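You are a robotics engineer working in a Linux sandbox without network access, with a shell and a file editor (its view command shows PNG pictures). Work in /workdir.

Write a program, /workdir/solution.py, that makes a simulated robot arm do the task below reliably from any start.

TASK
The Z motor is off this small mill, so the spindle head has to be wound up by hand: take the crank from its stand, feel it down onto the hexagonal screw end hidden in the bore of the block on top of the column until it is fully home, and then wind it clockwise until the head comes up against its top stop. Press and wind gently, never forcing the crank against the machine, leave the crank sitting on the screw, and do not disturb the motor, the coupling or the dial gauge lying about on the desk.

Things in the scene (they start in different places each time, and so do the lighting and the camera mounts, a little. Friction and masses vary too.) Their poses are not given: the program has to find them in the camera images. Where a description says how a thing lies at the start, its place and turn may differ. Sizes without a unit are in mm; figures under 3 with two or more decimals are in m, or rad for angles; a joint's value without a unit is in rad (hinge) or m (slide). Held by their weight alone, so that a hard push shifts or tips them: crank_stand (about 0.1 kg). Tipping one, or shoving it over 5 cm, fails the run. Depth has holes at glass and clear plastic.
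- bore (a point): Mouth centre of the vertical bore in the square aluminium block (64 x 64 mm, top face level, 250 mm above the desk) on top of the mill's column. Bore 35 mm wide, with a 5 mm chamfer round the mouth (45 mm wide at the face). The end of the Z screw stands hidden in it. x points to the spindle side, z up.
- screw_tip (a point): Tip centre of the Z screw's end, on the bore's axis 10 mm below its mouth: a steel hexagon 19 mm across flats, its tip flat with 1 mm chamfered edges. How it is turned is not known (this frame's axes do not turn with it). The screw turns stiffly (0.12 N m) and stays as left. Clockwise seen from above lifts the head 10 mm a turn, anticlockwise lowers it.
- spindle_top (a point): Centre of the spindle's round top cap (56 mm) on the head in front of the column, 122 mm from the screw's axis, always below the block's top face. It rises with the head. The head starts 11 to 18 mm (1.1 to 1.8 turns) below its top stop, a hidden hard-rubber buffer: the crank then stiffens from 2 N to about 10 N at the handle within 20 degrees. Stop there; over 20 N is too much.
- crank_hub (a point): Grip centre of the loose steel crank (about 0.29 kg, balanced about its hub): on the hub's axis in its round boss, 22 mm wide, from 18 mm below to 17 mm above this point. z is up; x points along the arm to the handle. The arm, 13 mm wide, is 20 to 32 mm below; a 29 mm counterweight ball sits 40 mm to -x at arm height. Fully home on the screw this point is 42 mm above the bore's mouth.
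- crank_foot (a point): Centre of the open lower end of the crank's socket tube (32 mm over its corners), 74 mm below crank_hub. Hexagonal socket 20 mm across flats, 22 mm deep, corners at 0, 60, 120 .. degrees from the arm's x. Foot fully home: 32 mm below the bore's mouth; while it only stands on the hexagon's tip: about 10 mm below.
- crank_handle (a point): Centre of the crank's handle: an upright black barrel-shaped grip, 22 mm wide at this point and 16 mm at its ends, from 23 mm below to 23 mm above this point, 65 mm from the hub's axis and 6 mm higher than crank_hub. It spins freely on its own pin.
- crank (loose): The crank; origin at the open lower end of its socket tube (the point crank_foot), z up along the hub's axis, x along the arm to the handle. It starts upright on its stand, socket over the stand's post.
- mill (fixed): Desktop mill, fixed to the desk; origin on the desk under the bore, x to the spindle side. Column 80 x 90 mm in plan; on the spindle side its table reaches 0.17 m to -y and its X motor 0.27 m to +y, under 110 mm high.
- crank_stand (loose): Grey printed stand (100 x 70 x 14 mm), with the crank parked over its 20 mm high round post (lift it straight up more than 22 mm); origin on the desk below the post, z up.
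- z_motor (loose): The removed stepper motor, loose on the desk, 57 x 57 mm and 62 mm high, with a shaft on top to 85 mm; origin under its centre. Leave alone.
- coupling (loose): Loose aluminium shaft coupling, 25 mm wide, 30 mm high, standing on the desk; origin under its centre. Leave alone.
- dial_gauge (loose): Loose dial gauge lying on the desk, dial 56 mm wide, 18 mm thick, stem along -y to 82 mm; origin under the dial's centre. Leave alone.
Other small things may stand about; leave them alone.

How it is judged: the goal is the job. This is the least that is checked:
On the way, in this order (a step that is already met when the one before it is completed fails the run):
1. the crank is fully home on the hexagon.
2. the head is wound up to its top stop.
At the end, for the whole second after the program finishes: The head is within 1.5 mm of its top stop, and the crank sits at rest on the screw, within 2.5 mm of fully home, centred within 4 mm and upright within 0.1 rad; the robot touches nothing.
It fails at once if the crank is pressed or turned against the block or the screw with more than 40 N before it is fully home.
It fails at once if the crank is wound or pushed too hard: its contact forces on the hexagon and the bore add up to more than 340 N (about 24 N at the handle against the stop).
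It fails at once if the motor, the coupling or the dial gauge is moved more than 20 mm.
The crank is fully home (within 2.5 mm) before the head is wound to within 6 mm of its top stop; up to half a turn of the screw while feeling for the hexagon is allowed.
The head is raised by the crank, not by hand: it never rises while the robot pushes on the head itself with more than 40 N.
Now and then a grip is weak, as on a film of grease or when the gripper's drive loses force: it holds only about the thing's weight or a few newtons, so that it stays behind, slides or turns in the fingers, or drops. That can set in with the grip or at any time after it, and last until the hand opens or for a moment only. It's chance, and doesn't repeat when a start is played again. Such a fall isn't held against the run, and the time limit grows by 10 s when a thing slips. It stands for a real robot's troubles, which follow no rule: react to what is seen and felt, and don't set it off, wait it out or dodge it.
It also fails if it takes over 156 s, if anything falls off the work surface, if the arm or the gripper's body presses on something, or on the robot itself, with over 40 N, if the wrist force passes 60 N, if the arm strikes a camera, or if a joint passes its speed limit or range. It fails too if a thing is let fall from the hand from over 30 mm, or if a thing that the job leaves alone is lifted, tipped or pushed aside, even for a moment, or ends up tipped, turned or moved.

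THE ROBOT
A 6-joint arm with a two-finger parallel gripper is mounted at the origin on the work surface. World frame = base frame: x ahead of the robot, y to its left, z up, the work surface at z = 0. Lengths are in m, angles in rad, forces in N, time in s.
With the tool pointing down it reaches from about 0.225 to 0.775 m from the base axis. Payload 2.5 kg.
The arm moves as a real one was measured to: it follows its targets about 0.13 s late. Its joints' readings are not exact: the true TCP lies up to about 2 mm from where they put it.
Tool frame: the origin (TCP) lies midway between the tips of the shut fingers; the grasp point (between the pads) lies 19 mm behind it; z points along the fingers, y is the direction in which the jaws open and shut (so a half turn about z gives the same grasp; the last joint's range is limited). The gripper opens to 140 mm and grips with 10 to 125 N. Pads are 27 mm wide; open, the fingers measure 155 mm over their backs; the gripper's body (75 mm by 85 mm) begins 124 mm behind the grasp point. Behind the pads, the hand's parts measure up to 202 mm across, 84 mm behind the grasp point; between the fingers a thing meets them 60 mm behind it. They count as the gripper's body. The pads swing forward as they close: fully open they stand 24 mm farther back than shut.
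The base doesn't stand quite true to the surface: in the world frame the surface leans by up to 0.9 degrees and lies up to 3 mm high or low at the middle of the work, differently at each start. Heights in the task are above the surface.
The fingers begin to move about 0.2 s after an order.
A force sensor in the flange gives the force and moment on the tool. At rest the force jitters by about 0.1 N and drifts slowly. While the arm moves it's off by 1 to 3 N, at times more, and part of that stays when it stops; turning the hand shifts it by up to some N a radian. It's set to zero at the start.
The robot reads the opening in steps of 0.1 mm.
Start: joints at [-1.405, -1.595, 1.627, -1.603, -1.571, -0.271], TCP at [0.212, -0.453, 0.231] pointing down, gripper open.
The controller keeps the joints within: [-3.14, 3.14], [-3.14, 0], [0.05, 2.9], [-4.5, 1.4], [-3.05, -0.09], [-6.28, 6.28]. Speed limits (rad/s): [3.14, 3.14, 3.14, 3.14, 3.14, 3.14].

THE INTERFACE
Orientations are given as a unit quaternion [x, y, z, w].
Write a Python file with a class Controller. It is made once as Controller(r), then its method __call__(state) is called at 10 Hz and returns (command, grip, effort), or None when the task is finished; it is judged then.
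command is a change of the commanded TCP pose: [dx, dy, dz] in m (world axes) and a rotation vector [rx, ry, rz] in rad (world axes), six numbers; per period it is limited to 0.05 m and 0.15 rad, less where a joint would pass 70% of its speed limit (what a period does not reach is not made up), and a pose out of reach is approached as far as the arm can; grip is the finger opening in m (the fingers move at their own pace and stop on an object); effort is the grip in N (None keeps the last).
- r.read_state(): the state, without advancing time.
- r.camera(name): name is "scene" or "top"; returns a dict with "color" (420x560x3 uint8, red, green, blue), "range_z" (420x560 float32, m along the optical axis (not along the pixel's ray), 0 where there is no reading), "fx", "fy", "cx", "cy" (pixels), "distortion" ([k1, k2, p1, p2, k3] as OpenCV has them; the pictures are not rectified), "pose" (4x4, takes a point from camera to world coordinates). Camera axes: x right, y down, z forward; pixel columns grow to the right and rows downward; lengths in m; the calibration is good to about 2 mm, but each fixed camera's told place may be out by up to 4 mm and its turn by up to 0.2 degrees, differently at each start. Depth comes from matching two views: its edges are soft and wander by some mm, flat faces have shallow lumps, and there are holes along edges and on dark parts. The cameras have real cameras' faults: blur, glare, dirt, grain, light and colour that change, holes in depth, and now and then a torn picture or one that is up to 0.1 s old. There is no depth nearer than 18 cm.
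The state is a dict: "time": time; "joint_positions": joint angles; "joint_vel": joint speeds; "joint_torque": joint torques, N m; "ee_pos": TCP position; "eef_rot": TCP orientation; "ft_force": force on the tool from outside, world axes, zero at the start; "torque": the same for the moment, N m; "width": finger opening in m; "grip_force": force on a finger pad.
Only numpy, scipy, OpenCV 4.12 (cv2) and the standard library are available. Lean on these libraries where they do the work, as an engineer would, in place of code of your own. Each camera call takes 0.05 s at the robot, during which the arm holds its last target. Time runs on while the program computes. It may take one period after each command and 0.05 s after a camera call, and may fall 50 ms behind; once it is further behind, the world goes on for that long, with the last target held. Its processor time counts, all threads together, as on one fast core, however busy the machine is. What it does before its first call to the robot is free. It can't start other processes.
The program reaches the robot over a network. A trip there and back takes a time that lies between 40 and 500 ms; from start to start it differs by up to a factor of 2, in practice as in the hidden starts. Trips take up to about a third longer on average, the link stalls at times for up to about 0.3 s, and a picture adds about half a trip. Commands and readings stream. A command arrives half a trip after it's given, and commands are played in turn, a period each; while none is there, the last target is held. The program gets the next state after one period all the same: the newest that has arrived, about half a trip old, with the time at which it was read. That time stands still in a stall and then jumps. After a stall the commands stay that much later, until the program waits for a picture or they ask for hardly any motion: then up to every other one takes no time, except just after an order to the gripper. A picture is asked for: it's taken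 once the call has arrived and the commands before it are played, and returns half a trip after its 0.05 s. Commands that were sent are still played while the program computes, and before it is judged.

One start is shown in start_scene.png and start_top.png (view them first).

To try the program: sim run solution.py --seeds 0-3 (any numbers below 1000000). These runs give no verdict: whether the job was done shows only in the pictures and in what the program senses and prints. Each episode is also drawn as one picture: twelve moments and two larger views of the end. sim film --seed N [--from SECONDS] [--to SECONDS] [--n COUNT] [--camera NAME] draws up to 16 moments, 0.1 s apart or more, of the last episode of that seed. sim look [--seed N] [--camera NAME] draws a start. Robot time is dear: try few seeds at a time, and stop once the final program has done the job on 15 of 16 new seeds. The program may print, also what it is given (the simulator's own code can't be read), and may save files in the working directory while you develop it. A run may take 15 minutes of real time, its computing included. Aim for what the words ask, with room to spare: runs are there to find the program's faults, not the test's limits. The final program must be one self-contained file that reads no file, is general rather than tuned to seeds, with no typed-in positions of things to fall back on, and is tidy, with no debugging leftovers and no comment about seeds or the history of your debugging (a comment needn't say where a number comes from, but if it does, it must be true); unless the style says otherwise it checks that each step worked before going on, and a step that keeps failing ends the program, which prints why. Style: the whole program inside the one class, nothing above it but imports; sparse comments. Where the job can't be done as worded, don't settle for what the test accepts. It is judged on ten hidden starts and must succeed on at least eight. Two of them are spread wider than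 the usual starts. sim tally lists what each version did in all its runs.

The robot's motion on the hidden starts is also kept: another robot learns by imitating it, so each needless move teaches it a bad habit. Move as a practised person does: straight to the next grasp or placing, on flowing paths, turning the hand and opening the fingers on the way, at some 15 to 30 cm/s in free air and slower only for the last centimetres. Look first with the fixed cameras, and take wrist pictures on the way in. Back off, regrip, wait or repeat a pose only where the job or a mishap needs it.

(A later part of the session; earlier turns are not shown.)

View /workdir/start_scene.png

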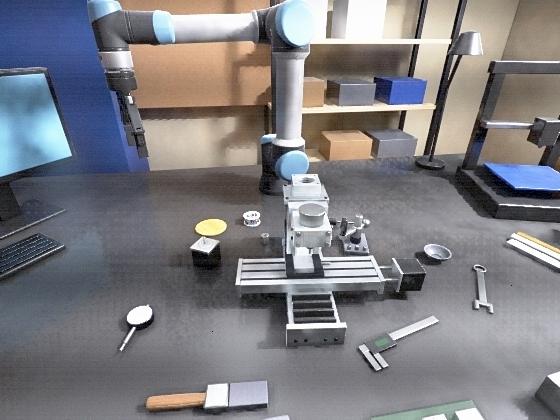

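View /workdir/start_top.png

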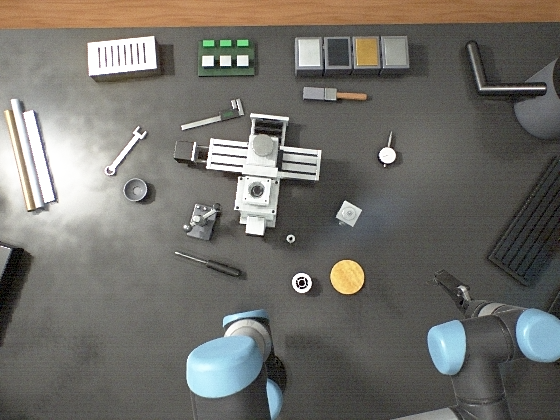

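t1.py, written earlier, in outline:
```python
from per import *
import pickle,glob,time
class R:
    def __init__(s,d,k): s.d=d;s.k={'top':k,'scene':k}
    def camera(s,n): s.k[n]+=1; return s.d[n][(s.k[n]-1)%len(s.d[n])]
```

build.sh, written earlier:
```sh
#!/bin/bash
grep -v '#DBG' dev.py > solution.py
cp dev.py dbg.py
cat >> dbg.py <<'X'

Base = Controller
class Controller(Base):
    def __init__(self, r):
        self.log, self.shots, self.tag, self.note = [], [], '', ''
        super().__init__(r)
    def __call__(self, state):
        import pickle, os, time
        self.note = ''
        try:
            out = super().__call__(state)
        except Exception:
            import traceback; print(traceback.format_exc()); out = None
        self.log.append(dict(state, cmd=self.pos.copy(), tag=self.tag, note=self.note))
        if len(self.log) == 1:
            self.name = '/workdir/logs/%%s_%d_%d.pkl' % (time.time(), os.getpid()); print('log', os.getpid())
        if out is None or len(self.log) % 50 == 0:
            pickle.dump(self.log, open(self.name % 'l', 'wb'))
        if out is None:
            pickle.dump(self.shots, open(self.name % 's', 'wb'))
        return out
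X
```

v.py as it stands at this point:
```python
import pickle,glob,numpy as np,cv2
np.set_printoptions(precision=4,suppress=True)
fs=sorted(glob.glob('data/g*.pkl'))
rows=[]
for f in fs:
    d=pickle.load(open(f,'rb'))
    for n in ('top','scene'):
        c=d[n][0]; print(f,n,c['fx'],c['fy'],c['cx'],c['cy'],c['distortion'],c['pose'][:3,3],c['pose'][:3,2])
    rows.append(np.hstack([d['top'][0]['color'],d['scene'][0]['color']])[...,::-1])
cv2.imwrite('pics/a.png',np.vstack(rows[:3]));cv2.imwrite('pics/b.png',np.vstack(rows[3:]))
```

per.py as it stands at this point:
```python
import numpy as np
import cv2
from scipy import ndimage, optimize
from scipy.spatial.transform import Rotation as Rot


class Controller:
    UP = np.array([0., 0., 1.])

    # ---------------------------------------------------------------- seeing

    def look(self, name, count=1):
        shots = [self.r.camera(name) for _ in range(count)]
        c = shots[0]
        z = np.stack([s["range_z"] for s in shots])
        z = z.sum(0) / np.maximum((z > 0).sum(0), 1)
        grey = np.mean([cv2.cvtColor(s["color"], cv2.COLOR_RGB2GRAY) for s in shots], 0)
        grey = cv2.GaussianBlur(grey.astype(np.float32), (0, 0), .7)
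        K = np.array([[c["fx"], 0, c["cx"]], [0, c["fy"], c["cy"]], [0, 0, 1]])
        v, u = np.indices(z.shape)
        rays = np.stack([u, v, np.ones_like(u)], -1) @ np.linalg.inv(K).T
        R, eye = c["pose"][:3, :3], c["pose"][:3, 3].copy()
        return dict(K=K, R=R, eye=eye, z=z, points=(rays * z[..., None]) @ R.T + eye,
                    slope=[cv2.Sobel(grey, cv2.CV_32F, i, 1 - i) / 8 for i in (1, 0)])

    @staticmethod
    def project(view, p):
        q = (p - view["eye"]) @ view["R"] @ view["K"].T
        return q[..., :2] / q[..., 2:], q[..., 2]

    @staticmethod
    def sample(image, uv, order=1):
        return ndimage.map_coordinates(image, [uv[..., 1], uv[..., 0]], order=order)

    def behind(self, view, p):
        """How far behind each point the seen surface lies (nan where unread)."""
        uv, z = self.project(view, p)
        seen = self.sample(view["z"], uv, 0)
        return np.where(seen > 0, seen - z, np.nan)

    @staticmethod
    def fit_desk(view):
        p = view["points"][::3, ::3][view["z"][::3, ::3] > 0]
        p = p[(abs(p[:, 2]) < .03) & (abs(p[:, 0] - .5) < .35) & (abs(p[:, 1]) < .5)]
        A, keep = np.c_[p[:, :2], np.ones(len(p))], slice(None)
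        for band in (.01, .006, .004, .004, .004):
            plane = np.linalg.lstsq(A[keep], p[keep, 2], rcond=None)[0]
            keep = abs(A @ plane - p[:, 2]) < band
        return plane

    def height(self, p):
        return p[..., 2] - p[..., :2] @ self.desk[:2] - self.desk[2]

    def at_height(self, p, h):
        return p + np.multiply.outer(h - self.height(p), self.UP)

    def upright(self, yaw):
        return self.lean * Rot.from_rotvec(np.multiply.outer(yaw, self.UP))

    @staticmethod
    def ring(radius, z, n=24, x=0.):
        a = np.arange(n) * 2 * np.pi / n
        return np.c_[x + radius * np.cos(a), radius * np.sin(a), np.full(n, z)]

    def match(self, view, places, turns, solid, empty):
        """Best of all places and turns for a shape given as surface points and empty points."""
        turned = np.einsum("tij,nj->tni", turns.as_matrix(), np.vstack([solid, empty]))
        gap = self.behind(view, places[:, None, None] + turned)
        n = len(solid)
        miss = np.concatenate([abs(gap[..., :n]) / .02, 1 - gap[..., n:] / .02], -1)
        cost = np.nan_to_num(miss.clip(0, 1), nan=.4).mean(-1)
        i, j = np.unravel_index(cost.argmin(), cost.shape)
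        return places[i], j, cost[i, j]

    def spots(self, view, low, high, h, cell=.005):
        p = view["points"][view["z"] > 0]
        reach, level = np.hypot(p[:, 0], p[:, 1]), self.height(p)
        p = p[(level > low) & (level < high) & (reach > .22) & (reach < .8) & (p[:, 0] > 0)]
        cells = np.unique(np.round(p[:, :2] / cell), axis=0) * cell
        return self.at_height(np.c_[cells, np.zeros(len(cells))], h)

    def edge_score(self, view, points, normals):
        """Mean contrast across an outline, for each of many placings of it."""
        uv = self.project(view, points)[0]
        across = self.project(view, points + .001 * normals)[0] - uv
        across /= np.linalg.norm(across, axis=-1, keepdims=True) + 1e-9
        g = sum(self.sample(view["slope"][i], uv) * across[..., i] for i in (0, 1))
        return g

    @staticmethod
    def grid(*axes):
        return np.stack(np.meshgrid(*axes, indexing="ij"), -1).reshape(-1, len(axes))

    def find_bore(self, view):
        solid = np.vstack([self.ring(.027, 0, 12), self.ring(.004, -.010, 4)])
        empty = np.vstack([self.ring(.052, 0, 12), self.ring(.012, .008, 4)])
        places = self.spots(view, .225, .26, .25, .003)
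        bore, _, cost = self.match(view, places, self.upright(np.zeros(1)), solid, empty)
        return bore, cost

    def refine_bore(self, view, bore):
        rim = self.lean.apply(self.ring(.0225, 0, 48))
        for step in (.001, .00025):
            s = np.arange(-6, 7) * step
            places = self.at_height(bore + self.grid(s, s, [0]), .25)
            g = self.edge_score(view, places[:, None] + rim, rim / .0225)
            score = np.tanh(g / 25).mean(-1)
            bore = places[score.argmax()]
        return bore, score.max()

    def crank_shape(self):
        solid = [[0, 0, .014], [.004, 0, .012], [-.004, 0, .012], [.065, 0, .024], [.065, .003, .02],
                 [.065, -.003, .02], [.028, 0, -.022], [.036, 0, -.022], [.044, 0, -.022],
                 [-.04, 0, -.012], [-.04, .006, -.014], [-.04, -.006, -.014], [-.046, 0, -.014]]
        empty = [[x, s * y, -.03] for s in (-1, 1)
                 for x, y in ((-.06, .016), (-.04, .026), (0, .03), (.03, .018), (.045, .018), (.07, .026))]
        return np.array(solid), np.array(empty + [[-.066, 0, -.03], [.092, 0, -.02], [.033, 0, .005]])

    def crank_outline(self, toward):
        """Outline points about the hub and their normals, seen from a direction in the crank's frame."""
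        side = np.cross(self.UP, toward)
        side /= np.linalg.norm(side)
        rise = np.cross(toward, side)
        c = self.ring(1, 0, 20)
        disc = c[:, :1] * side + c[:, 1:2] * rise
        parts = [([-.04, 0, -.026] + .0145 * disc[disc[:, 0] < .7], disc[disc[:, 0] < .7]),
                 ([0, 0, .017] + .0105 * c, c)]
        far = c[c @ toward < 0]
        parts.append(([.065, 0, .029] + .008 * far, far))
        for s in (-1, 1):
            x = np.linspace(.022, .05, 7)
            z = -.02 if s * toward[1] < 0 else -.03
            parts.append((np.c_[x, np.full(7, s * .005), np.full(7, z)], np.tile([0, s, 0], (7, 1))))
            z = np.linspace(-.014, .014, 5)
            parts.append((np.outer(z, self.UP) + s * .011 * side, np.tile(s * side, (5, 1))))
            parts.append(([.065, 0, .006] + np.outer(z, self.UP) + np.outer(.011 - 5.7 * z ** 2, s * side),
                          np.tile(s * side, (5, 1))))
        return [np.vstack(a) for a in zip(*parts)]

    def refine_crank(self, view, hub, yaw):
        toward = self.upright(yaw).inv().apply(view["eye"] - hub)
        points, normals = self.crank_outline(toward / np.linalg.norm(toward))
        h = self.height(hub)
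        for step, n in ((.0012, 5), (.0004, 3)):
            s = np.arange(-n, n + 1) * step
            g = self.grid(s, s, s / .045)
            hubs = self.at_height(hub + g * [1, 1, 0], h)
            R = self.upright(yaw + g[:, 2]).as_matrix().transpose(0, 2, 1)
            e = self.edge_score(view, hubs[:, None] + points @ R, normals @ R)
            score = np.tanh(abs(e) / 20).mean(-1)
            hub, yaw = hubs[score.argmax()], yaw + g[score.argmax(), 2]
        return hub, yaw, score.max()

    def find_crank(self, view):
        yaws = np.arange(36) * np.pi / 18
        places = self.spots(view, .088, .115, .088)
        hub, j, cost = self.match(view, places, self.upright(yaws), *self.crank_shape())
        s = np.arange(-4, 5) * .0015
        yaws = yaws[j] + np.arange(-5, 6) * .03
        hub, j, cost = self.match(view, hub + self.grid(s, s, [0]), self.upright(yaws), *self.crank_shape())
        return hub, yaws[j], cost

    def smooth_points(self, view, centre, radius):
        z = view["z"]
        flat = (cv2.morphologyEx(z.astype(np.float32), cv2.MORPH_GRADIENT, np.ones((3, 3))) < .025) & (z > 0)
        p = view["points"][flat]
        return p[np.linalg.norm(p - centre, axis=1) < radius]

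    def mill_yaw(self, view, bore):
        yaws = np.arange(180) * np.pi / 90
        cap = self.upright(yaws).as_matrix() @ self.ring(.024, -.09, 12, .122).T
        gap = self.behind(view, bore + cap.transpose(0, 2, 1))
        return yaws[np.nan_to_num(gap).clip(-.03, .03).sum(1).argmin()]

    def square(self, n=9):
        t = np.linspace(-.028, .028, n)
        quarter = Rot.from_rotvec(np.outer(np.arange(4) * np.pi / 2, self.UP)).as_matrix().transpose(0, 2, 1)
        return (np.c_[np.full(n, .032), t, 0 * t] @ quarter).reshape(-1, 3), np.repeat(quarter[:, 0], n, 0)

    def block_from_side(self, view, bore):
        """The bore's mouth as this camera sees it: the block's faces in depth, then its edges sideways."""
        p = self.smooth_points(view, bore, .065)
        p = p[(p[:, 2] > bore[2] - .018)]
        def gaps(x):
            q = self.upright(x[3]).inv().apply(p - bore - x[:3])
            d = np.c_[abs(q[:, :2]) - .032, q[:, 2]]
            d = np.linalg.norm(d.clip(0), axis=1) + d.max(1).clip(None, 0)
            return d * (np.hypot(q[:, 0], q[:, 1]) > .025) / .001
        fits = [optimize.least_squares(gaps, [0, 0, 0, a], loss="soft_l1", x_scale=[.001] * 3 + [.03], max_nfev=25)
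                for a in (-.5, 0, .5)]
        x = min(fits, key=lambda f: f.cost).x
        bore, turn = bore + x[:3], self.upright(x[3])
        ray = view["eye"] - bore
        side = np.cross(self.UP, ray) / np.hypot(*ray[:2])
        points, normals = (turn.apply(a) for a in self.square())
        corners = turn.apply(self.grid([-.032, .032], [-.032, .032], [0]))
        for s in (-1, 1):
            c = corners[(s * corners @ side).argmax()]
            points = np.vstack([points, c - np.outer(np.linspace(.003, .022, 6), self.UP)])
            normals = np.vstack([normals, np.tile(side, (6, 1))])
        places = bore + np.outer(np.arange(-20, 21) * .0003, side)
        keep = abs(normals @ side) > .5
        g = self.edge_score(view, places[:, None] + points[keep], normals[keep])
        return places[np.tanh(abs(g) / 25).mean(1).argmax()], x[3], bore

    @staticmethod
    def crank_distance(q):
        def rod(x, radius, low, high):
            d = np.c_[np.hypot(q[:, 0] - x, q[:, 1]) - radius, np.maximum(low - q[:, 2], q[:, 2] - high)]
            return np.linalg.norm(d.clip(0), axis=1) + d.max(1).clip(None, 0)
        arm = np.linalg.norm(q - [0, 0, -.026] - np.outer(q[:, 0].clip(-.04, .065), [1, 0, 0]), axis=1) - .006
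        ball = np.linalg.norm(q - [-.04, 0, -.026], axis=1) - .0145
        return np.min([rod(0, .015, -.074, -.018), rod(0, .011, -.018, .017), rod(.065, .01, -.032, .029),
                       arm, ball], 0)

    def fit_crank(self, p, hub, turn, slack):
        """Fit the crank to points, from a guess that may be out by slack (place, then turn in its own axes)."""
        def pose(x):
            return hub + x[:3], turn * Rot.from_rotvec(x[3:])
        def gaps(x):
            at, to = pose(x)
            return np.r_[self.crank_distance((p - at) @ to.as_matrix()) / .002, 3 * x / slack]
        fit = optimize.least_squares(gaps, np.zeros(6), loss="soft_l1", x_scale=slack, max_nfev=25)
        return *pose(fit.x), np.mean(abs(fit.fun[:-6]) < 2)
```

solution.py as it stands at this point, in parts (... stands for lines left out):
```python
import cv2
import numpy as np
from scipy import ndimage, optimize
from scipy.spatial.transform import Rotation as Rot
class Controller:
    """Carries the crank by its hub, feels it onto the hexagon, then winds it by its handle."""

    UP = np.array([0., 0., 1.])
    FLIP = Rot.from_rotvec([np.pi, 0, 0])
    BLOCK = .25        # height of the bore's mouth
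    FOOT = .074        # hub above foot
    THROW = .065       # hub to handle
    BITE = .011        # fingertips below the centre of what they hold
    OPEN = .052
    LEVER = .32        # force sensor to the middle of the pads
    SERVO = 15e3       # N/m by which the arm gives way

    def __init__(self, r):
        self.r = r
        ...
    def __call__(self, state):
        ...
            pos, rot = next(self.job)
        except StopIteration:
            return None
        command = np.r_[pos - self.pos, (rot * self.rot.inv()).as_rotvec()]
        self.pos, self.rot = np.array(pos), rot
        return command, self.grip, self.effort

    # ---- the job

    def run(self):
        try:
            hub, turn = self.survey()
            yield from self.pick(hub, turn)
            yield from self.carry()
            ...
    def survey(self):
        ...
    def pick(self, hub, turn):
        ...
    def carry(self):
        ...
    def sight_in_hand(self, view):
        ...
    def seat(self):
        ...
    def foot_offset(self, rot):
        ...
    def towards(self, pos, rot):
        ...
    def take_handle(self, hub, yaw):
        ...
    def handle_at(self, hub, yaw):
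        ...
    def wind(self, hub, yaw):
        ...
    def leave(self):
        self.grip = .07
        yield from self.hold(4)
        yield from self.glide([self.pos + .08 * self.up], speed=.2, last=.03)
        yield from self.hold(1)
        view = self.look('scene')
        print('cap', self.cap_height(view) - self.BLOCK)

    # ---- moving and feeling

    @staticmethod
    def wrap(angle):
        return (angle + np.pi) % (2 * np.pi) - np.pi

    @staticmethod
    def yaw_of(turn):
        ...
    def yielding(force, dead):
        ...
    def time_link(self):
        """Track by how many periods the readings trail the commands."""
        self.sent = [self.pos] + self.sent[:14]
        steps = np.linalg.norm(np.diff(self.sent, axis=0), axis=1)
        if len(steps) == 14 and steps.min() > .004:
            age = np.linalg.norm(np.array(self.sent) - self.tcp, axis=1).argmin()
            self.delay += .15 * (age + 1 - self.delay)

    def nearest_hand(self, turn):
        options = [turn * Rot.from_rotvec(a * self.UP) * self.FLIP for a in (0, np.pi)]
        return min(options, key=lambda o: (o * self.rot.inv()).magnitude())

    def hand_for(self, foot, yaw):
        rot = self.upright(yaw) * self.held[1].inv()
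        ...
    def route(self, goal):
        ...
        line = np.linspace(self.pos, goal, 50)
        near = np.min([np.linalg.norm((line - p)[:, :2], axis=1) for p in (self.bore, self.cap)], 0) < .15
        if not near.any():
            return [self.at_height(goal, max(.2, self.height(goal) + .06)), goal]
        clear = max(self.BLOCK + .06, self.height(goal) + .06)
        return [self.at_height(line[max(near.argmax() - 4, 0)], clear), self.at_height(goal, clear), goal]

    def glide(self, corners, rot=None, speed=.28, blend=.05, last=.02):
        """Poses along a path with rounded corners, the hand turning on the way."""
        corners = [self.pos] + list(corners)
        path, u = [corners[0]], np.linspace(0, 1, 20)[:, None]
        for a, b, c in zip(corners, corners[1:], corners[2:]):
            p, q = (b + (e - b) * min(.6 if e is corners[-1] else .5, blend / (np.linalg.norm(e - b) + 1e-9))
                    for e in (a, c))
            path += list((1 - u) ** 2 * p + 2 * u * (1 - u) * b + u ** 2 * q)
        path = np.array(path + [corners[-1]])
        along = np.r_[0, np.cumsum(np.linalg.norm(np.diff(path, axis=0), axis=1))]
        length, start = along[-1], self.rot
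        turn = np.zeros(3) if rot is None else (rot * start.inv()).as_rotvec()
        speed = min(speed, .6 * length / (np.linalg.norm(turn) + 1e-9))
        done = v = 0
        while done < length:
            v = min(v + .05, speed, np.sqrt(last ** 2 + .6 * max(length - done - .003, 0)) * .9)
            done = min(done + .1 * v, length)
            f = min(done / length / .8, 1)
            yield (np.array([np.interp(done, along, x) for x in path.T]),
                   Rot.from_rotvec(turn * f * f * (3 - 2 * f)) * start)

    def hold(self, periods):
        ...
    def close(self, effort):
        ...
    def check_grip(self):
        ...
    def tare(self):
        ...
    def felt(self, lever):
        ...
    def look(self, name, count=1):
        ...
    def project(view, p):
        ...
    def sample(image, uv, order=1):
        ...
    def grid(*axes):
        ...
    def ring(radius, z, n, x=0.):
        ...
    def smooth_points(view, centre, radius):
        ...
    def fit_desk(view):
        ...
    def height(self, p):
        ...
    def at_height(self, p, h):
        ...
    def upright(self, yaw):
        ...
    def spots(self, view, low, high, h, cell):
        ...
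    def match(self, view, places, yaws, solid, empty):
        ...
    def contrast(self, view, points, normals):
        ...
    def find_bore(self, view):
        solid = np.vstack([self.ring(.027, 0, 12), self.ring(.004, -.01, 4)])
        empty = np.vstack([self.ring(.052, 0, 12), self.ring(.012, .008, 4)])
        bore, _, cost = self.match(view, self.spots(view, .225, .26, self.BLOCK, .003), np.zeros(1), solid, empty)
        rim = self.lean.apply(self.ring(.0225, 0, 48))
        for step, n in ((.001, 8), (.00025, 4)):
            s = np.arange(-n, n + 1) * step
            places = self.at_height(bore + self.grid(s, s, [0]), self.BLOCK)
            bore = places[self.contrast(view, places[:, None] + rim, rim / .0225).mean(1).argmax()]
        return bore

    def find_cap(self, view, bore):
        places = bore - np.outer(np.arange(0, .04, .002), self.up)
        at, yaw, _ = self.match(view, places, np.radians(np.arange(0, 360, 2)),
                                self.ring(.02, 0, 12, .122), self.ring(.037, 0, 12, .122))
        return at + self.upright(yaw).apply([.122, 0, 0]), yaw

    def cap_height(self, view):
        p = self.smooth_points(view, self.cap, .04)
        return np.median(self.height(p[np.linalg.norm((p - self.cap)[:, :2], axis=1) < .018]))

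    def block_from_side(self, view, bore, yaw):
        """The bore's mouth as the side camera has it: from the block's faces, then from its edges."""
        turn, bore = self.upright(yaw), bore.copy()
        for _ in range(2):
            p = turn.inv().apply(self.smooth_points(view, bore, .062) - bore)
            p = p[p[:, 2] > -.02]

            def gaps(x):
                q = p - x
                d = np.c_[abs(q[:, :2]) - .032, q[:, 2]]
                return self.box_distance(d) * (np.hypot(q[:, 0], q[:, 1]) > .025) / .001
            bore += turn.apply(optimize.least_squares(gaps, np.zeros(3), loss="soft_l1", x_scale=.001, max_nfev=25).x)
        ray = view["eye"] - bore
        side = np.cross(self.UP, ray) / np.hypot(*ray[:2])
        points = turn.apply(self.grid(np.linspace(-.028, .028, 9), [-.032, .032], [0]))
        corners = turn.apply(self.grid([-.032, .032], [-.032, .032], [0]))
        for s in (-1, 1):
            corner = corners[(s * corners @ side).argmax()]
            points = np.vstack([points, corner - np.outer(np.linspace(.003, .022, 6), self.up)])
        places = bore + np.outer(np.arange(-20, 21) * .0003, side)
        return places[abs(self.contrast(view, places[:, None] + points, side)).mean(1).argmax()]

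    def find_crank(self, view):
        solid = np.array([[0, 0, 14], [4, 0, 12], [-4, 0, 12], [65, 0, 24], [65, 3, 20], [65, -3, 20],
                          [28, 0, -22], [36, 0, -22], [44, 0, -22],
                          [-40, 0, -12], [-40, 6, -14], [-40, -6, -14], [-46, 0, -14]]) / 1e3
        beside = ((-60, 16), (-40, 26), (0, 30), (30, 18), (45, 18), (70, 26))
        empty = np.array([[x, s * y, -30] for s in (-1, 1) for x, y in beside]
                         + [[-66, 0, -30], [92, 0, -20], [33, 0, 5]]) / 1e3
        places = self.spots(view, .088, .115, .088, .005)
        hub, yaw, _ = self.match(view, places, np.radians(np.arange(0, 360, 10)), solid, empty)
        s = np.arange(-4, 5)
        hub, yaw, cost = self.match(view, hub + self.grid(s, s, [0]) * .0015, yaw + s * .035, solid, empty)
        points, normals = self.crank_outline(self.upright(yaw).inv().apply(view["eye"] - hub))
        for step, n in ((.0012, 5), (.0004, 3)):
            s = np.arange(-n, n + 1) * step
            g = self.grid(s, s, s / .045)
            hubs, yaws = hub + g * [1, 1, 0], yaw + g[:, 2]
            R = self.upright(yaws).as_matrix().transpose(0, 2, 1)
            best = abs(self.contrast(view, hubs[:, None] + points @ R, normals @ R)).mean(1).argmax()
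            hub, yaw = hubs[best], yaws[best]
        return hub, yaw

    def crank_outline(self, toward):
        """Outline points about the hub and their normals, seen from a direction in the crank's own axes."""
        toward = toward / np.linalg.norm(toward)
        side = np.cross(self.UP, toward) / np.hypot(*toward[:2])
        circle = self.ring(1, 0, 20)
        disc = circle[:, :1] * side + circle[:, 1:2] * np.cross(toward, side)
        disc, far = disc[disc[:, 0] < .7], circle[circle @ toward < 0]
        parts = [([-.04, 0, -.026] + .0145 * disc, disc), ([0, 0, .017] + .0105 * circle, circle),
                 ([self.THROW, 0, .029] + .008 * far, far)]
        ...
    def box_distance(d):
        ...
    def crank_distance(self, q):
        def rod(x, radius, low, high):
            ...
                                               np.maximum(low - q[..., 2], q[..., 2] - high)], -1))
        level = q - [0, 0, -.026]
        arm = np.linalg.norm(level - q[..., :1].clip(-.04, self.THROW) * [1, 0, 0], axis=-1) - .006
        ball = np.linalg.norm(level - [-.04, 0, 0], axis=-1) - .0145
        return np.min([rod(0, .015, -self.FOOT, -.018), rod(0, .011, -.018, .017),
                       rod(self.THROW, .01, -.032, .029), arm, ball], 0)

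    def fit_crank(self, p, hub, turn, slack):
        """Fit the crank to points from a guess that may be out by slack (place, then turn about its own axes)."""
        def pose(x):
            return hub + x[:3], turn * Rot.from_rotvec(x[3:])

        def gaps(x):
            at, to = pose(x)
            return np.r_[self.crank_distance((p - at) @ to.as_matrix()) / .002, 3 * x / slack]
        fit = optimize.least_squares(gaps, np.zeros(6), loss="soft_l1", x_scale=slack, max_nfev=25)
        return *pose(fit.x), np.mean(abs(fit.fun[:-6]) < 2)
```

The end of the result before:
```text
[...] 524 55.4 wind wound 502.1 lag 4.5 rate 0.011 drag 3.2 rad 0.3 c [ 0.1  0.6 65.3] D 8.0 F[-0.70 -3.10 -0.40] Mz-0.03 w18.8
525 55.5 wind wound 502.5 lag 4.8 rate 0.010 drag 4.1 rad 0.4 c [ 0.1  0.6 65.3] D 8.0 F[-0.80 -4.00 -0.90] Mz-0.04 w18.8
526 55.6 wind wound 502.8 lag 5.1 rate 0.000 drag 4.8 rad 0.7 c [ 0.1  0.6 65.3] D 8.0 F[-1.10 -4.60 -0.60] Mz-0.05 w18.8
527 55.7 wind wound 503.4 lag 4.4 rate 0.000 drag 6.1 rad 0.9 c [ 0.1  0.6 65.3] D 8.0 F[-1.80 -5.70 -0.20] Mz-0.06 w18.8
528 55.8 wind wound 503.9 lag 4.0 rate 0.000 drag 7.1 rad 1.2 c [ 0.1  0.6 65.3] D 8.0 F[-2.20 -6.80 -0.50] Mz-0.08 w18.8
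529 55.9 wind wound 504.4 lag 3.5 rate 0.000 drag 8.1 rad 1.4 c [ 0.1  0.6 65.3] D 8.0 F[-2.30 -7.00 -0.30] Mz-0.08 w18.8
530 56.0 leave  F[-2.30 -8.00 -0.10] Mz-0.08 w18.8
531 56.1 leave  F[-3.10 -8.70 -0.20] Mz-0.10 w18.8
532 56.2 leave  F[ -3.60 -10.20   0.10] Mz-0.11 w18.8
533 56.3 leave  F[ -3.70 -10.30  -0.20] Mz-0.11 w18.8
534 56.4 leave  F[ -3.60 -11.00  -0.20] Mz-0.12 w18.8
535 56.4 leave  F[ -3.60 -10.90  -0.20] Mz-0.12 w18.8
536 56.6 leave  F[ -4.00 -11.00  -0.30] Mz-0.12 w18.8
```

```bash
cd /workdir; cat > t4.py <<'E'
import pickle,glob,numpy as np,cv2,sys
from solution import *
from t1 import draw
np.set_printoptions(precision=1,suppress=True,linewidth=200)
class R:
    def __init__(s,sh): s.q={n:[x for m,l,*_ in sh if m==n for x in l] for n in('top','scene')}
    def camera(s,n): return s.q[n].pop(0)
def load(pid):
    sh=pickle.load(open(sorted(glob.glob('logs/s_*_%s.pkl'%pid))[-1],'rb'))
    c=Controller(R(sh));c.survey();c.r=R(sh);return c,sh
def depth_gap(c,v):
    p=c.smooth_points(v,c.bore,.05);r=np.linalg.norm((p-c.bore)[:,:2],axis=1);h=c.height(p)
    return c.cap_height(v)-np.median(h[(r>.024)&(r<.03)&(h>.243)])
def edge_gap(c,v,img=None):
    d=c.cap-c.bore;yaw=np.arctan2(d[1],d[0]);turn=c.upright(yaw)
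    t=np.linspace(-.028,.028,15)
    sq=turn.apply(c.grid([-.032,.032],t,[0]));dz=np.arange(-16,17)*.00025
    g=c.contrast(v,c.bore+np.outer(dz,c.up)[:,None]+sq,c.up)
    sc=abs(g.reshape(len(dz),2,-1).mean(2));zb=dz[sc.sum(1).argmax()]
    rim=c.lean.apply(c.ring(.028,0,48));G=c.grid(yaw+np.arange(-12,13)*.005,c.cap_height(v)-.25+np.arange(-16,17)*.00025)
    P=c.bore+c.upright(G[:,0]).apply([.122,0,0])+np.outer(G[:,1],c.up)
    s=abs(c.contrast(v,P[:,None]+rim,rim/.028)).mean(1);k=s.argmax()
    if img is not None: T.append(draw(c,v,img,np.vstack([P[k]+rim[::2],c.bore+zb*c.up+sq[::2]]),(P[k]+c.bore)/2,R=50,S=4))
    return G[k,1],zb,dz[sc[:,0].argmax()],dz[sc[:,1].argmax()]
if __name__=='__main__':
  T=[]
  for pid,turns in ((4759,1.45),(4760,1.222),(6448,1.35),(6447,1.183),(6451,1.275)):
    c,sh=load(pid)
    top=c.look('top',2);s0=c.look('scene');s1=c.look('scene');s2=c.look('scene')
    g=-turns*10
    print(g,'top',round(depth_gap(c,top)*1e3-g,1),'sc',np.array([depth_gap(c,s0)*1e3-g,depth_gap(c,s1)*1e3-g,depth_gap(c,s2)*1e3]),'edge',np.array(edge_gap(c,s0,sh[1][1][0]['color']))*1e3-[g,0,0,0],np.array(edge_gap(c,s1))*1e3-[g,0,0,0],np.array(edge_gap(c,s2,sh[3][1][0]['color']))*1e3)
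  cv2.imwrite('pics/a.png',np.vstack([np.hstack(T[::2]),np.hstack(T[1::2])]))
E
python3 t4.py
```

View /workdir/pics/a.png

```text
-14.5 top -3.6 sc [-0.3 -0.4 -2.2] edge [-0.3  4.   2.5  4. ] [-1.5  4.   3.8  4. ] [-0.3  4.   4.   3.3]
-12.219999999999999 top -1.2 sc [-0.8  0.1 -2.7] edge [-2.9  2.3  0.   3.8] [-2.8  1.5 -0.2  2. ] [-3.   4.  -2.3  3.8]
-13.5 top -1.3 sc [-0.5 -0.  -1.4] edge [-3.9 -1.8  0.5 -2.3] [-3.8  2.5  0.8  3.5] [-3.9  3.3  4.   2.3]
-11.83 top -0.5 sc [-1.5 -1.5 -1.9] edge [-3.5  3.3  1.2  4. ] [-3.5  2.8  0.8  2.8] [-3.7  3.8  4.   2.8]
-12.75 top 1.6 sc [-2.  -1.8 -1.6] edge [-3.5  1.8  0.5  4. ] [-3.7  1.8  0.2  2.8] [-3.8  2.   2.3  1.8]
```

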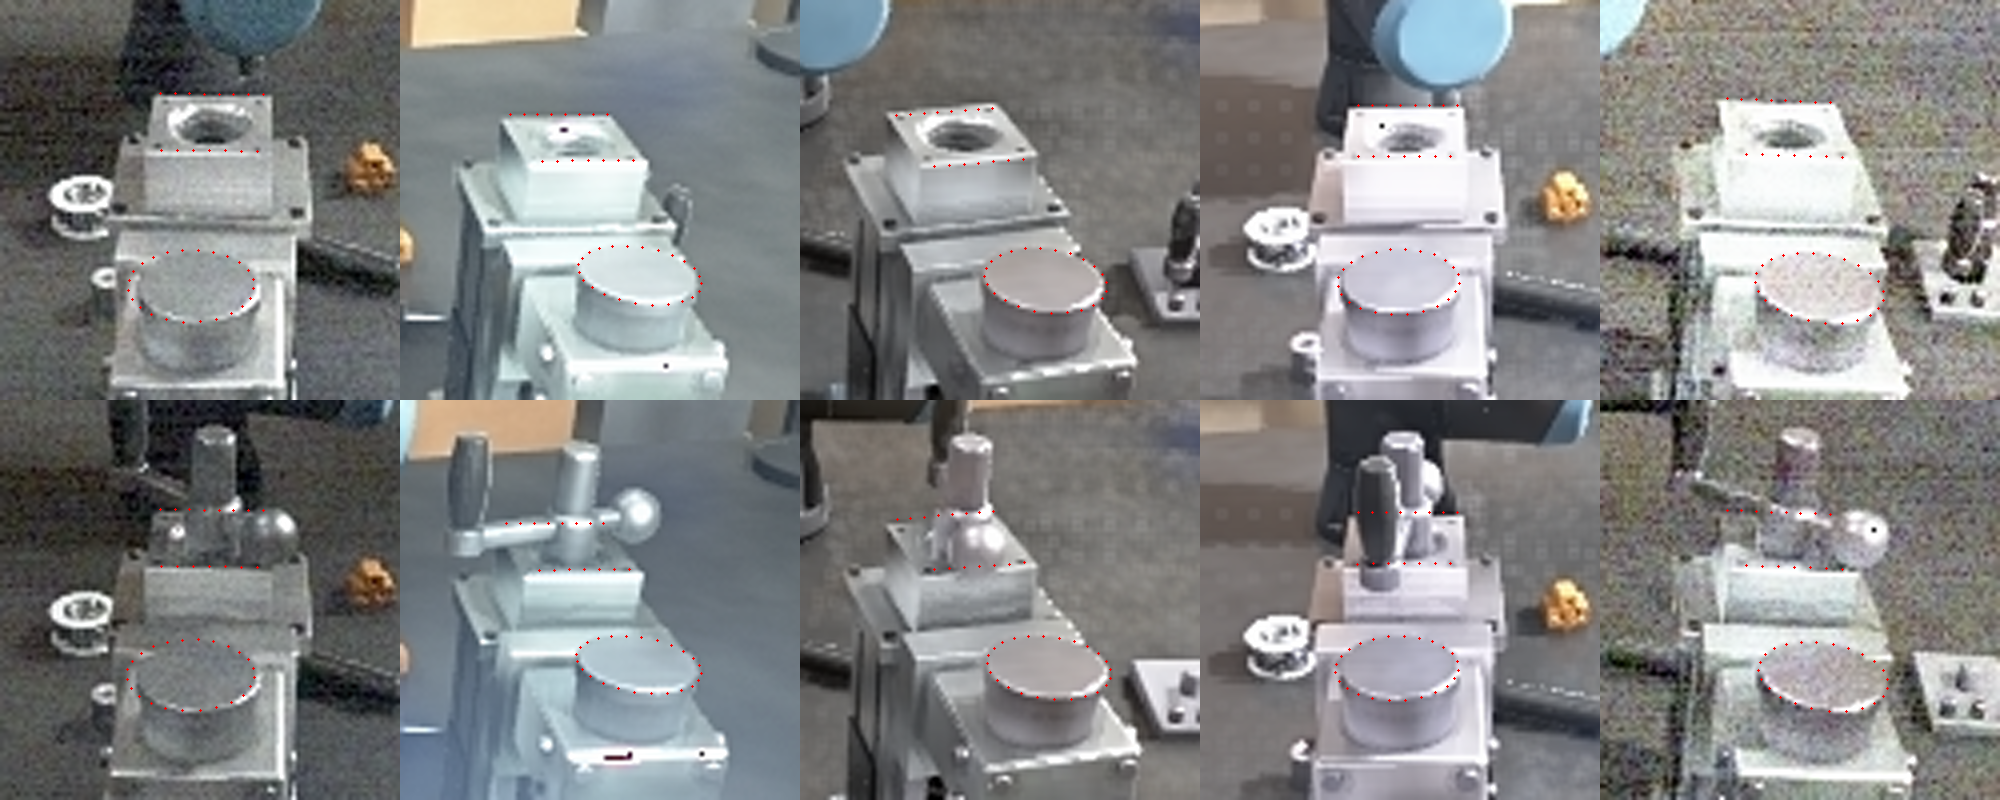

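```bash
cd /workdir; python3 - <<'E'
s=open('dev.py').read()
a=s.index('    # ---- the job');b=s.index('    # ---- moving and feeling')
s=s[:a]+'''    # ---- the job: a RuntimeError is a mishap to recover from, a LookupError ends the program

    def run(self):
        try:
            hub, turn = self.survey()
            for _ in range(6):
                try:
                    yield from self.attempt(hub, turn)
                    print("done: the head is at its top stop and the crank sits on the screw")
                    return
                except RuntimeError as why:
                    print("looking again:", why)
                    self.tag = 'recover'  #DBG
                hub, turn = yield from self.find_again()
            print("stopped: too many mishaps")
        except LookupError as why:
            print("stopped:", why)

    def attempt(self, hub, turn):
        above = self.height(hub) - self.BLOCK
        if abs(above - self.HOME) < .005:
            yaw = self.yaw_of(turn)
            self.tag = 'rego'  #DBG
            yield from self.glide(self.route(self.handle_at(hub, yaw)), self.nearest_hand(yaw))
        else:
            yield from self.pick(hub, turn)
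            if above < 0:
                yield from self.carry()
            hub, yaw = yield from self.seat()
            self.tag = 'shift'  #DBG
            self.grip = self.OPEN
            yield from self.hold(3)
            yield from self.glide([self.handle_at(hub, yaw)], speed=.15)
        yield from self.close(16.)
        yield from self.wind(yaw)
        self.tag = 'leave'  #DBG
        yield from self.let_go()
        view = self.look("scene")
        crank = self.crank_on_block(view)
        print('end gap %.1f' % (self.head_gap(view) * 1e3))  #DBG
        if crank is None or abs(self.height(crank[0]) - self.BLOCK - self.HOME) > .006:
            raise RuntimeError("the crank is not seen sitting on the screw")
        if self.head_gap(view) > .004:
            raise RuntimeError("the head is not seen at its stop")

    def survey(self):
        for _ in range(4):
            top, side = self.look("top", 2), self.look("scene")
            self.desk = self.fit_desk(top)
            self.lean = Rot.from_rotvec([self.desk[1], -self.desk[0], 0])
            self.up = self.lean.apply(self.UP)
            bore, crank = self.find_bore(top), self.find_crank(top)
            if bore is None or crank is None:
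                continue
            cap, self.mill_yaw = self.find_cap(top, bore)
            apart = self.block_from_side(side, bore) - bore
            if np.linalg.norm(apart) < .018:
                break
        else:
            raise LookupError("the cameras do not show both the mill and the crank")
        # Both cameras are a little out; they are made to agree on the bore, between their two readings.
        shift = .45 * apart
        self.shift = {"top": shift, "scene": shift - apart}
        self.desk[2] += shift[2]
        self.bore, self.axis, self.cap = bore + shift, bore + shift, cap + shift
        side["points"] += self.shift["scene"]
        self.gaps, self.wound = [self.head_gap(side)], 0.
        print('survey', self.bore.round(3), (apart*1e3).round(1), crank[0].round(3), round(self.yaw_of(crank[1]), 2))  #DBG
        return crank[0] + shift, crank[1]

    def find_again(self):
        if np.linalg.norm((self.pos - self.bore)[:2]) < .12:
            yield from self.let_go()
            for _ in range(2):
                crank = self.crank_on_block(self.look("scene"))
                if crank is not None:
                    return crank[0] + self.axis - self.bore, crank[1]
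        self.grip = self.OPEN
        bearing = np.arctan2(self.picked[1], self.picked[0])
        for away in (.7, 1.4):
            aside = self.at_height(.42 * np.array([np.cos(bearing - away), np.sin(bearing - away), 0]), .37)
            yield from self.glide([self.at_height(self.pos, max(self.height(self.pos), .35)), aside], blend=.08)
            crank = self.find_crank(self.look("top", 2), (.088, self.FOOT))
            if crank is not None:
                return crank
        raise LookupError("the crank is not standing upright anywhere; it has fallen over or is out of sight")

    def pick(self, hub, turn):
        rot = self.nearest_hand(self.yaw_of(turn))
        self.picked = hub - self.BITE * self.up
        self.grip = self.OPEN
        self.tag = 'go'  #DBG
        yield from self.glide(self.route(self.picked), rot, blend=.14)
        self.tag = 'close'  #DBG
        yield from self.close(60.)
        self.held = rot.inv().apply(self.BITE * self.up), rot.inv() * turn
        self.zero[2] -= self.WEIGHT

    def carry(self):
        self.tag = 'carry'  #DBG
        hover = self.hand_for(self.bore + .026 * self.up, self.crank_yaw())[0]
        corner = self.pos + self.up * (self.height(hover) + .03 - self.height(self.pos))
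        yield from self.hover([corner, hover])

    def hover(self, corners, remeasure=False):
        """Stop over the bore and see how the crank hangs in the fingers."""
        for pose in self.glide(corners, speed=.25, blend=.11, last=.008):
            self.check_grip()
            yield pose
        for _ in range(3):
            yield self.pos, self.rot
            view = self.look("scene")
            yield self.pos, self.rot
            self.check_grip()
            if remeasure:
                view["points"] += self.bore - self.block_from_side(view, self.bore)
            hub, turn = self.pos + self.rot.apply(self.held[0]), self.rot * self.held[1]
            p = self.smooth_points(view, hub, .13)
            q = self.rot.inv().apply(p - self.pos)
            fingers = (abs(q[:, 0]) < .026) & (q[:, 2] < .007)
            crank = self.fit_crank(p[~fingers & (self.height(p) > self.BLOCK + .005)], hub, turn, tilt=.04)
            if crank is not None:
                break
        else:
            raise LookupError("the crank is not seen in the fingers")
        print('hover', ((crank[0] - hub) * 1e3).round(1), np.degrees((turn.inv() * crank[1]).as_rotvec()).round(1))  #DBG
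        self.gaps.append(self.head_gap(view))
        offset = self.rot.inv().apply(crank[0] - self.pos)
        # The jaws centre the hub, so an offset seen across them is the camera's error.
        self.axis = self.bore - self.rot.apply([0, offset[1], 0])
        self.held = offset * [1, 0, 1], self.rot.inv() * crank[1]
        self.tare()

    def seat(self):
        for _ in range(3):
            home = yield from self.feel_down()
            if home is not None:
                return home
            print("looking again: the crank stands on the block's face")
            yield from self.hover([self.hand_for(self.axis + .026 * self.up, self.crank_yaw())[0]], remeasure=True)
        raise LookupError("the crank does not enter the bore")

    def feel_down(self):
        """Lower the crank, turn it on the hexagon's tip until it drops, and press it home."""
        self.tag = 'seat'  #DBG
        a0 = self.axis.copy()  #DBG
        yaw, depth = self.crank_yaw(), (self.axis - self.foot(self.pos, self.rot)) @ self.up
        tip, trail = None, []
        step = rate = turned = rested = 0
        for _ in range(450):
            self.check_grip()
            force, twist = self.felt(self.LEVER + self.FOOT)
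            foot = self.foot(self.tcp, self.tool)
            sunk, load = (self.axis - foot) @ self.up, force[2]
            entered = sunk - (self.TIP if tip is None else tip)
            press, room = (14., .0045) if .003 < entered < .016 else (10., .003 if entered < -.005 else .0024)
            trail = trail[-2:] + [(sunk, load)]
            resting = len(trail) == 3 and min(f for _, f in trail) > .65 * press and sunk - trail[0][0] < .0004
            rested = rested + 1 if resting and not rate else 0
            if resting and entered > .0165:
                break
            if rested > 30 and sunk < .006:
                return None
            if turned > 2:
                raise RuntimeError("the socket does not drop onto the hexagon")

            # Turning ends when the socket drops or takes the screw along; any twist left is yielded to.
            if rate:
                searching = load > 5 and twist < .09
                self.wound += .15 * (twist >= .09)
            elif tip is None:
                searching = resting and sunk > .006 and (abs(twist) < .03 or rested > 15)
            else:
                searching = rested > (self.delay + 4 if abs(twist) < .03 else 25)
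            if searching and tip is None:
                tip = sunk - .0005
            rate = searching * .19 / (self.delay + .5)
            turned += rate
            yaw += -rate if searching else np.clip(.25 * self.yielding(twist, .014), -.008, .008)
            self.axis[:2] += self.yielding(force[:2], .3) * (1.2e-4 if sunk < .006 else 5e-5)

            # The target never leads the felt place by more than a gentle press, however late the readings are.
            goal = sunk + max(room * (1 - max(load - 1, 0) / press), load / self.SERVO + (press - load) / 9e3)
            pace = room / (self.delay + .5)
            if depth < -.002 and load < 5:
                step = min(step + .002, max(.3 * (-.001 - depth), pace))
                depth += step
            elif goal > depth:
                depth = min(goal, depth + pace)
            elif load > press + 4:
                depth = goal
            self.note = 'sunk %.1f depth %.1f turned %.0f yaw %.1f f %s tw %.2f ax %s D %.1f' % (sunk * 1e3, depth * 1e3, np.degrees(turned), np.degrees(yaw), force.round(1), twist, ((self.axis - a0)[:2] * 1e3).round(1), self.delay)  #DBG
            yield self.towards(*self.hand_for(self.axis - depth * self.up, yaw))
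        else:
            raise RuntimeError("the crank does not go home")
        print('seated %.1f tip %.1f turned %.0f t %.1f D %.1f' % (sunk * 1e3, (tip or 0) * 1e3, np.degrees(turned), self.state['time'], self.delay), ((self.axis - a0) * 1e3).round(1), ((self.axis - self.bore) * 1e3).round(1))  #DBG
        if abs(self.height(self.tcp) + self.BITE - self.BLOCK - self.HOME) > .007:
            raise RuntimeError("the crank has slid in the fingers, so its depth is in doubt")
        return foot + self.FOOT * self.up, yaw

    def wind(self, yaw):
        """Carry the handle round clockwise until the stop is felt."""
        self.tag = 'wind'  #DBG
        plane = self.lean.as_matrix()[:, :2]
        origin = self.pos - self.upright(yaw).apply([self.THROW, 0, 0])
        circle, doubt = np.array([0, 0, self.THROW]), np.diag([.002, .002, .0004]) ** 2
        # Angles from the start: where the cameras expect the stop, and how far the way is certainly free.
        expected = 2 * np.pi * np.mean(self.gaps[:2]) / self.PITCH
        free = np.clip(expected - 1.7, 2 * np.pi * 1.05, 2 * np.pi * 1.6)
        start, rate, drags = yaw + self.wound, 0., []
        while self.wound < 2 * np.pi * 2.1:
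            self.check_grip()
            arm = (self.tcp - origin) @ plane - circle[:2]
            out = arm / np.linalg.norm(arm)
            lag = self.wrap(np.arctan2(out[1], out[0]) - yaw)
            force = self.felt(self.LEVER)[0][:2]
            drag, radial = force @ [-out[1], out[0]], force @ out
            drags = drags[-11:] + [drag]
            if min(drags[-2:]) > 8:
                print('stop turns %.3f expected %.3f drag %.1f t %.1f' % ((self.wound - lag) / 2 / np.pi, expected / 2 / np.pi, drag, self.state['time']), (circle * 1e3).round(1))  #DBG
                return
            if rate > .1 and len(drags) == 12 and lag > .2 and self.wound > 3 and max(drags) < .8:
                self.wound = 0.
                raise RuntimeError("the crank turns without taking the screw along")

            # Kalman filter for the handle's circle: a radial load tells how far off it the hand is.
            strained = abs(radial) > 7
            doubt += np.diag([1, 1, .03]) * (6e-4 if strained else 6e-5) ** 2
            h = np.r_[out, 1]
            gain = doubt @ h / (h @ doubt @ h + .001 ** 2)
            circle += gain * (np.linalg.norm(arm) + radial / 9e3 - circle[2])
            doubt -= np.outer(gain, h @ doubt)

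            # The stop is stiff: near it the target leads the felt angle only by what a gentle push allows.
            lead = np.interp(expected - self.wound, [.9, 1.5], [.11, .16])
            creep = lead / (self.delay + .3)
            if self.wound < free + .1 and drag < 6.5:
                pace = np.sqrt(creep ** 2 + .025 * max(free - self.wound - rate, 0))
                rate = min(rate + .025, .05 if strained else .16, pace)
            else:
                rate = np.clip(lead * np.interp(drag, [4, 9], [1, .25]) - lag, 0, creep)
            yaw -= rate
            self.wound = start - yaw
            # The arm cuts the corners of a circle, the more the faster it goes.
            radius = circle[2] * (1 + .55 * rate ** 2)
            self.note = 'wound %.1f lag %.1f rate %.3f drag %.1f rad %.1f c %s D %.1f' % (np.degrees(self.wound), np.degrees(lag), rate, drag, force @ out, (circle * 1e3).round(1), self.delay)  #DBG
            yield origin + plane @ (circle[:2] + radius * np.array([np.cos(yaw), np.sin(yaw)])), self.rot
        self.wound = free
        raise RuntimeError("the stop was not felt")

    def let_go(self):
        self.grip = self.OPEN
        rise = self.BLOCK + .125 - self.height(self.pos)
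        if rise > .005:
            yield from self.hold(3)
            yield from self.glide([self.pos + rise * self.up], speed=.2, last=.03)

'''+s[b:]
a=s.index('    def nearest_hand(');b=s.index('    def glide(')
s=s[:a]+'''    def nearest_hand(self, yaw):
        return min((self.upright(yaw + a) * self.FLIP for a in (0, np.pi)),
                   key=lambda rot: (rot * self.rot.inv()).magnitude())

    def crank_yaw(self):
        return self.yaw_of(self.rot * self.held[1])

    def foot(self, pos, rot):
        return pos + rot.apply(self.held[0] - self.FOOT * self.held[1].apply(self.UP))

    def hand_for(self, foot, yaw):
        rot = self.upright(yaw) * self.held[1].inv()
        return foot + self.FOOT * self.up - rot.apply(self.held[0]), rot

    def handle_at(self, hub, yaw):
        return hub + self.upright(yaw).apply([self.THROW, 0, .006 - self.BITE])

    def towards(self, pos, rot):
        """The pose asked for, or a short step on the way to it."""
        move, turn = pos - self.pos, (rot * self.rot.inv()).as_rotvec()
        share = 1 / max(1, np.linalg.norm(move[:2]) / .0025, np.linalg.norm(turn) / .06)
        return self.pos + move * [share, share, 1], Rot.from_rotvec(turn * share) * self.rot

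    def route(self, goal):
        """Corners of a way for the empty hand that clears the mill and the base and comes down on the goal."""
        line = np.linspace(self.pos, goal, 50)
        near = np.min([np.linalg.norm((line - p)[:, :2], axis=1) for p in (self.bore, self.cap)], 0) < .15
        reach = np.linalg.norm(line[:, :2], axis=1)
        clear = max(self.BLOCK + .06 if near.any() else 0, self.height(goal) + .12)
        corners = [self.at_height(goal, clear), goal]
        i = max(near.argmax() - 4, 0) if near.any() else reach.argmin()
        if 0 < i < 40 and (near.any() or reach[i] < .3):
            corners.insert(0, self.at_height(line[i] * max(1, .34 / reach[i]), clear))
        return corners

'''+s[b:]
s=s.replace('''        speed = min(speed, .6 * length / (np.linalg.norm(turn) + 1e-9))
''','''        turning = max(length - .07, .3 * length)
        speed = min(speed, .85 * turning / (np.linalg.norm(turn) + 1e-9))
''').replace("f = min(done / length / .8, 1)","f = min(done / turning, 1)")
s=s.replace('''    BITE = .011 ''','''    HOME = .042        # hub above the mouth when fully home
    TIP = .01          # hexagon's tip below the mouth
    PITCH = .01        # rise of the head per turn
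    WEIGHT = 2.85      # of the crank, N
    BITE = .011 ''')
s=s.replace('''        bore, _, cost = self.match(view, self.spots(view, .225, .26, self.BLOCK, .003), np.zeros(1), solid, empty)
''','''        bore, _, cost = self.match(view, self.spots(view, .225, .26, self.BLOCK, .003), np.zeros(1), solid, empty)
        print('bore cost %.2f' % cost, end=' ')  #DBG
        if cost > .3:
            return None
''')
a=s.index('    def cap_height');b=s.index('    def block_from_side')
s=s[:a]+'''    def head_gap(self, view):
        """How far the head stands below its stop, where its cap is seen about 1.3 mm below the block's face."""
        def level(centre, inner, outer):
            p = self.smooth_points(view, centre, .04)
            r = np.linalg.norm((p - centre)[:, :2], axis=1)
            h = self.height(p[(r >= inner) & (r < outer) & (abs(p - centre)[:, 2] < .007 + .02 * (inner == 0))])
            return np.median(h) if len(h) > 5 else self.BLOCK
        return level(self.bore, .024, .03) - level(self.cap, 0, .018) - .0013

'''+s[b:]
s=s.replace("def block_from_side(self, view, bore, yaw):","def block_from_side(self, view, bore):").replace("turn, bore = self.upright(yaw), bore.copy()","turn, bore = self.upright(self.mill_yaw), bore.copy()")
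s=s.replace("def find_crank(self, view):",'''def find_crank(self, view, heights=(.088,)):
        """Hub and turn of the crank standing upright with its hub at one of these heights, or None."""''')
s=s.replace("places = self.spots(view, .088, .115, .088, .005)","places = np.vstack([self.spots(view, h, h + .027, h, .005) for h in heights])")
s=s.replace('''yaw + s * .035, solid, empty)
''','''yaw + s * .035, solid, empty)
        print('crank cost %.2f' % cost, end=' ')  #DBG
        if cost > .27:
            return None
''')
s=s.replace('''            hub, yaw = hubs[best], yaws[best]
        return hub, yaw
''','''            hub, yaw = hubs[best], yaws[best]
        return hub, self.upright(yaw)

    def crank_on_block(self, view):
        p = self.smooth_points(view, self.bore + .05 * self.up, .1)
        level = self.height(p) - self.BLOCK
        p = p[(level > .008) & (level < .1)]
        guesses = [(self.bore + h * self.up, self.upright(yaw))
                   for h in (self.HOME, self.FOOT - self.TIP) for yaw in np.radians(np.arange(0, 360, 15))]
        hub, turn = min(guesses, key=lambda g: abs(self.crank_distance((p - g[0]) @ g[1].as_matrix())).clip(0, .01).sum())
        return self.fit_crank(p, hub, turn, tilt=.02)
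''')
a=s.index('    def fit_crank')
s=s[:a]+'''    def fit_crank(self, p, hub, turn, tilt):
        """Hub and turn of the crank that these points show, starting from a guess; None if they show none."""
        if len(p) < 80:
            return None
        slack = np.array([.01, .01, .02, tilt, tilt, .15])

        def pose(x):
            return hub + x[:3], turn * Rot.from_rotvec(x[3:])

        def gaps(x):
            at, to = pose(x)
            # Soft depth puts round surfaces about 1 mm too far in.
            return np.r_[(self.crank_distance((p - at) @ to.as_matrix()) + .001) / .002, 3 * x / slack]
        fit = optimize.least_squares(gaps, np.zeros(6), loss="soft_l1", x_scale=slack, max_nfev=25)
        print('fit n %d share %.2f' % (len(p), np.mean(abs(fit.fun[:-6]) < 2)), ((pose(fit.x)[0] - self.bore) * 1e3).round(1), np.degrees(fit.x[3:]).round(1), end=' ')  #DBG
        return pose(fit.x) if np.mean(abs(fit.fun[:-6]) < 2) > .7 else None
'''
open('dev.py','w').write(s)
E
./build.sh; sim run dbg.py --seeds 2,6,7,8
```

```text
seed 2: ran (46.84 s)
  peaks (forces smoothed over 0.04 s; joint_speed as a share of its limit): {'wrist_N': 16.9, 'joint_speed': 0.42}
  printed:
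    bore cost 0.07 crank cost 0.16 survey [0.56  0.066 0.25 ] [-5.7  0.7 -2.1] [0.489 0.262 0.091] 0.85
    log 10081
    fit n 335 share 1.00 [-0.9 -3.6 99. ] [1.9 0.1 2.7] hover [-0.4 -2.6 -1. ] [1.9 0.1 2.7]
    seated 33.0 tip 0.0 turned 0 t 23.1 D 8.0 [-1.3 -0.9  0. ] [-2.4 -0.   0. ]
    stop turns 1.365 expected 1.382 drag 9.3 t 43.2 [ 1.  -1.8 65.3]
    fit n 357 share 0.99 [-1.7 -2.3 43. ] [-0.   0.1 -4.4] end gap 2.1
    done: the head is at its top stop and the crank sits on the screw
seed 6: ran (52.82 s)
  peaks (forces smoothed over 0.04 s; joint_speed as a share of its limit): {'wrist_N': 21.55, 'joint_speed': 0.21}
  printed:
    bore cost 0.09 crank cost 0.10 survey [0.497 0.08  0.253] [-0.3  3.9 -6.8] [ 0.475 -0.256  0.095] -0.77
    log 10084
    fit n 268 share 0.98 [-2.5  0.3 99.9] [ 0.   0.8 -1.3] hover [-3.4  0.2 -0.1] [ 0.   0.8 -1.3]
    seated 31.1 tip 9.9 turned 1 t 23.0 D 8.0 [1.1 1.7 0. ] [ 2.6  3.4 -0. ]
    stop turns 1.692 expected 1.609 drag 8.9 t 49.1 [-0.2  0.6 65.4]
    fit n 280 share 0.99 [ 1.5 -2.2 42.5] [0.6 0.1 3.3] end gap 1.2
    done: the head is at its top stop and the crank sits on the screw
seed 7: ran (43.42 s)
  peaks (forces smoothed over 0.04 s; joint_speed as a share of its limit): {'wrist_N': 20.04, 'joint_speed': 0.51}
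  printed:
    bore cost 0.12 crank cost 0.09 survey [ 0.492 -0.025  0.251] [1.6 1.6 0.9] [ 0.477 -0.375  0.085] 0.72
    log 10082
    fit n 371 share 1.00 [ -2.9  -0.6 100.9] [-0.3  1.1 -9. ] hover [-1.9  0.5  1. ] [-0.3  1.1 -9. ]
    seated 30.9 tip 8.9 turned 32 t 21.8 D 7.0 [-0.3 -0.5  0. ] [ 0.8 -1.8 -0. ]
    stop turns 1.385 expected 1.389 drag 9.4 t 40.0 [-0.5  0.4 65.4]
    fit n 291 share 1.00 [ 0.1  0.2 42.8] [-0.1  0.1 -2.3] end gap 1.8
    done: the head is at its top stop and the crank sits on the screw
seed 8: ran (36.71 s)
  peaks (forces smoothed over 0.04 s; joint_speed as a share of its limit): {'wrist_N': 12.25, 'joint_speed': 0.21}
  printed:
    bore cost 0.10 crank cost 0.11 survey [0.487 0.092 0.249] [ 2.4  2.1 -3.9] [ 0.478 -0.177  0.089] -0.85
    log 10086
    fit n 248 share 0.95 [  1.1  -0.4 100.4] [-0.6 -0.3 -2.5] hover [ 0.7 -0.6  0.4] [-0.6 -0.3 -2.5]
    seated 31.5 tip 0.0 turned 0 t 18.6 D 6.9 [ 0.  -0.5  0. ] [-0.1 -0.6  0. ]
    stop turns 1.575 expected 1.687 drag 10.6 t 33.4 [ 0.4  0.3 65.1]
    fit n 204 share 1.00 [ 3.2  0.3 40.8] [ 0.2 -0.1 -1.6] end gap -1.4
    done: the head is at its top stop and the crank sits on the screw
seed 2 drawn, picture: /workdir/pics/film_18_2.png
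seed 6 drawn, picture: /workdir/pics/film_18_6.png
seed 7 drawn, picture: /workdir/pics/film_18_7.png
seed 8 drawn, picture: /workdir/pics/film_18_8.png
4 run
```

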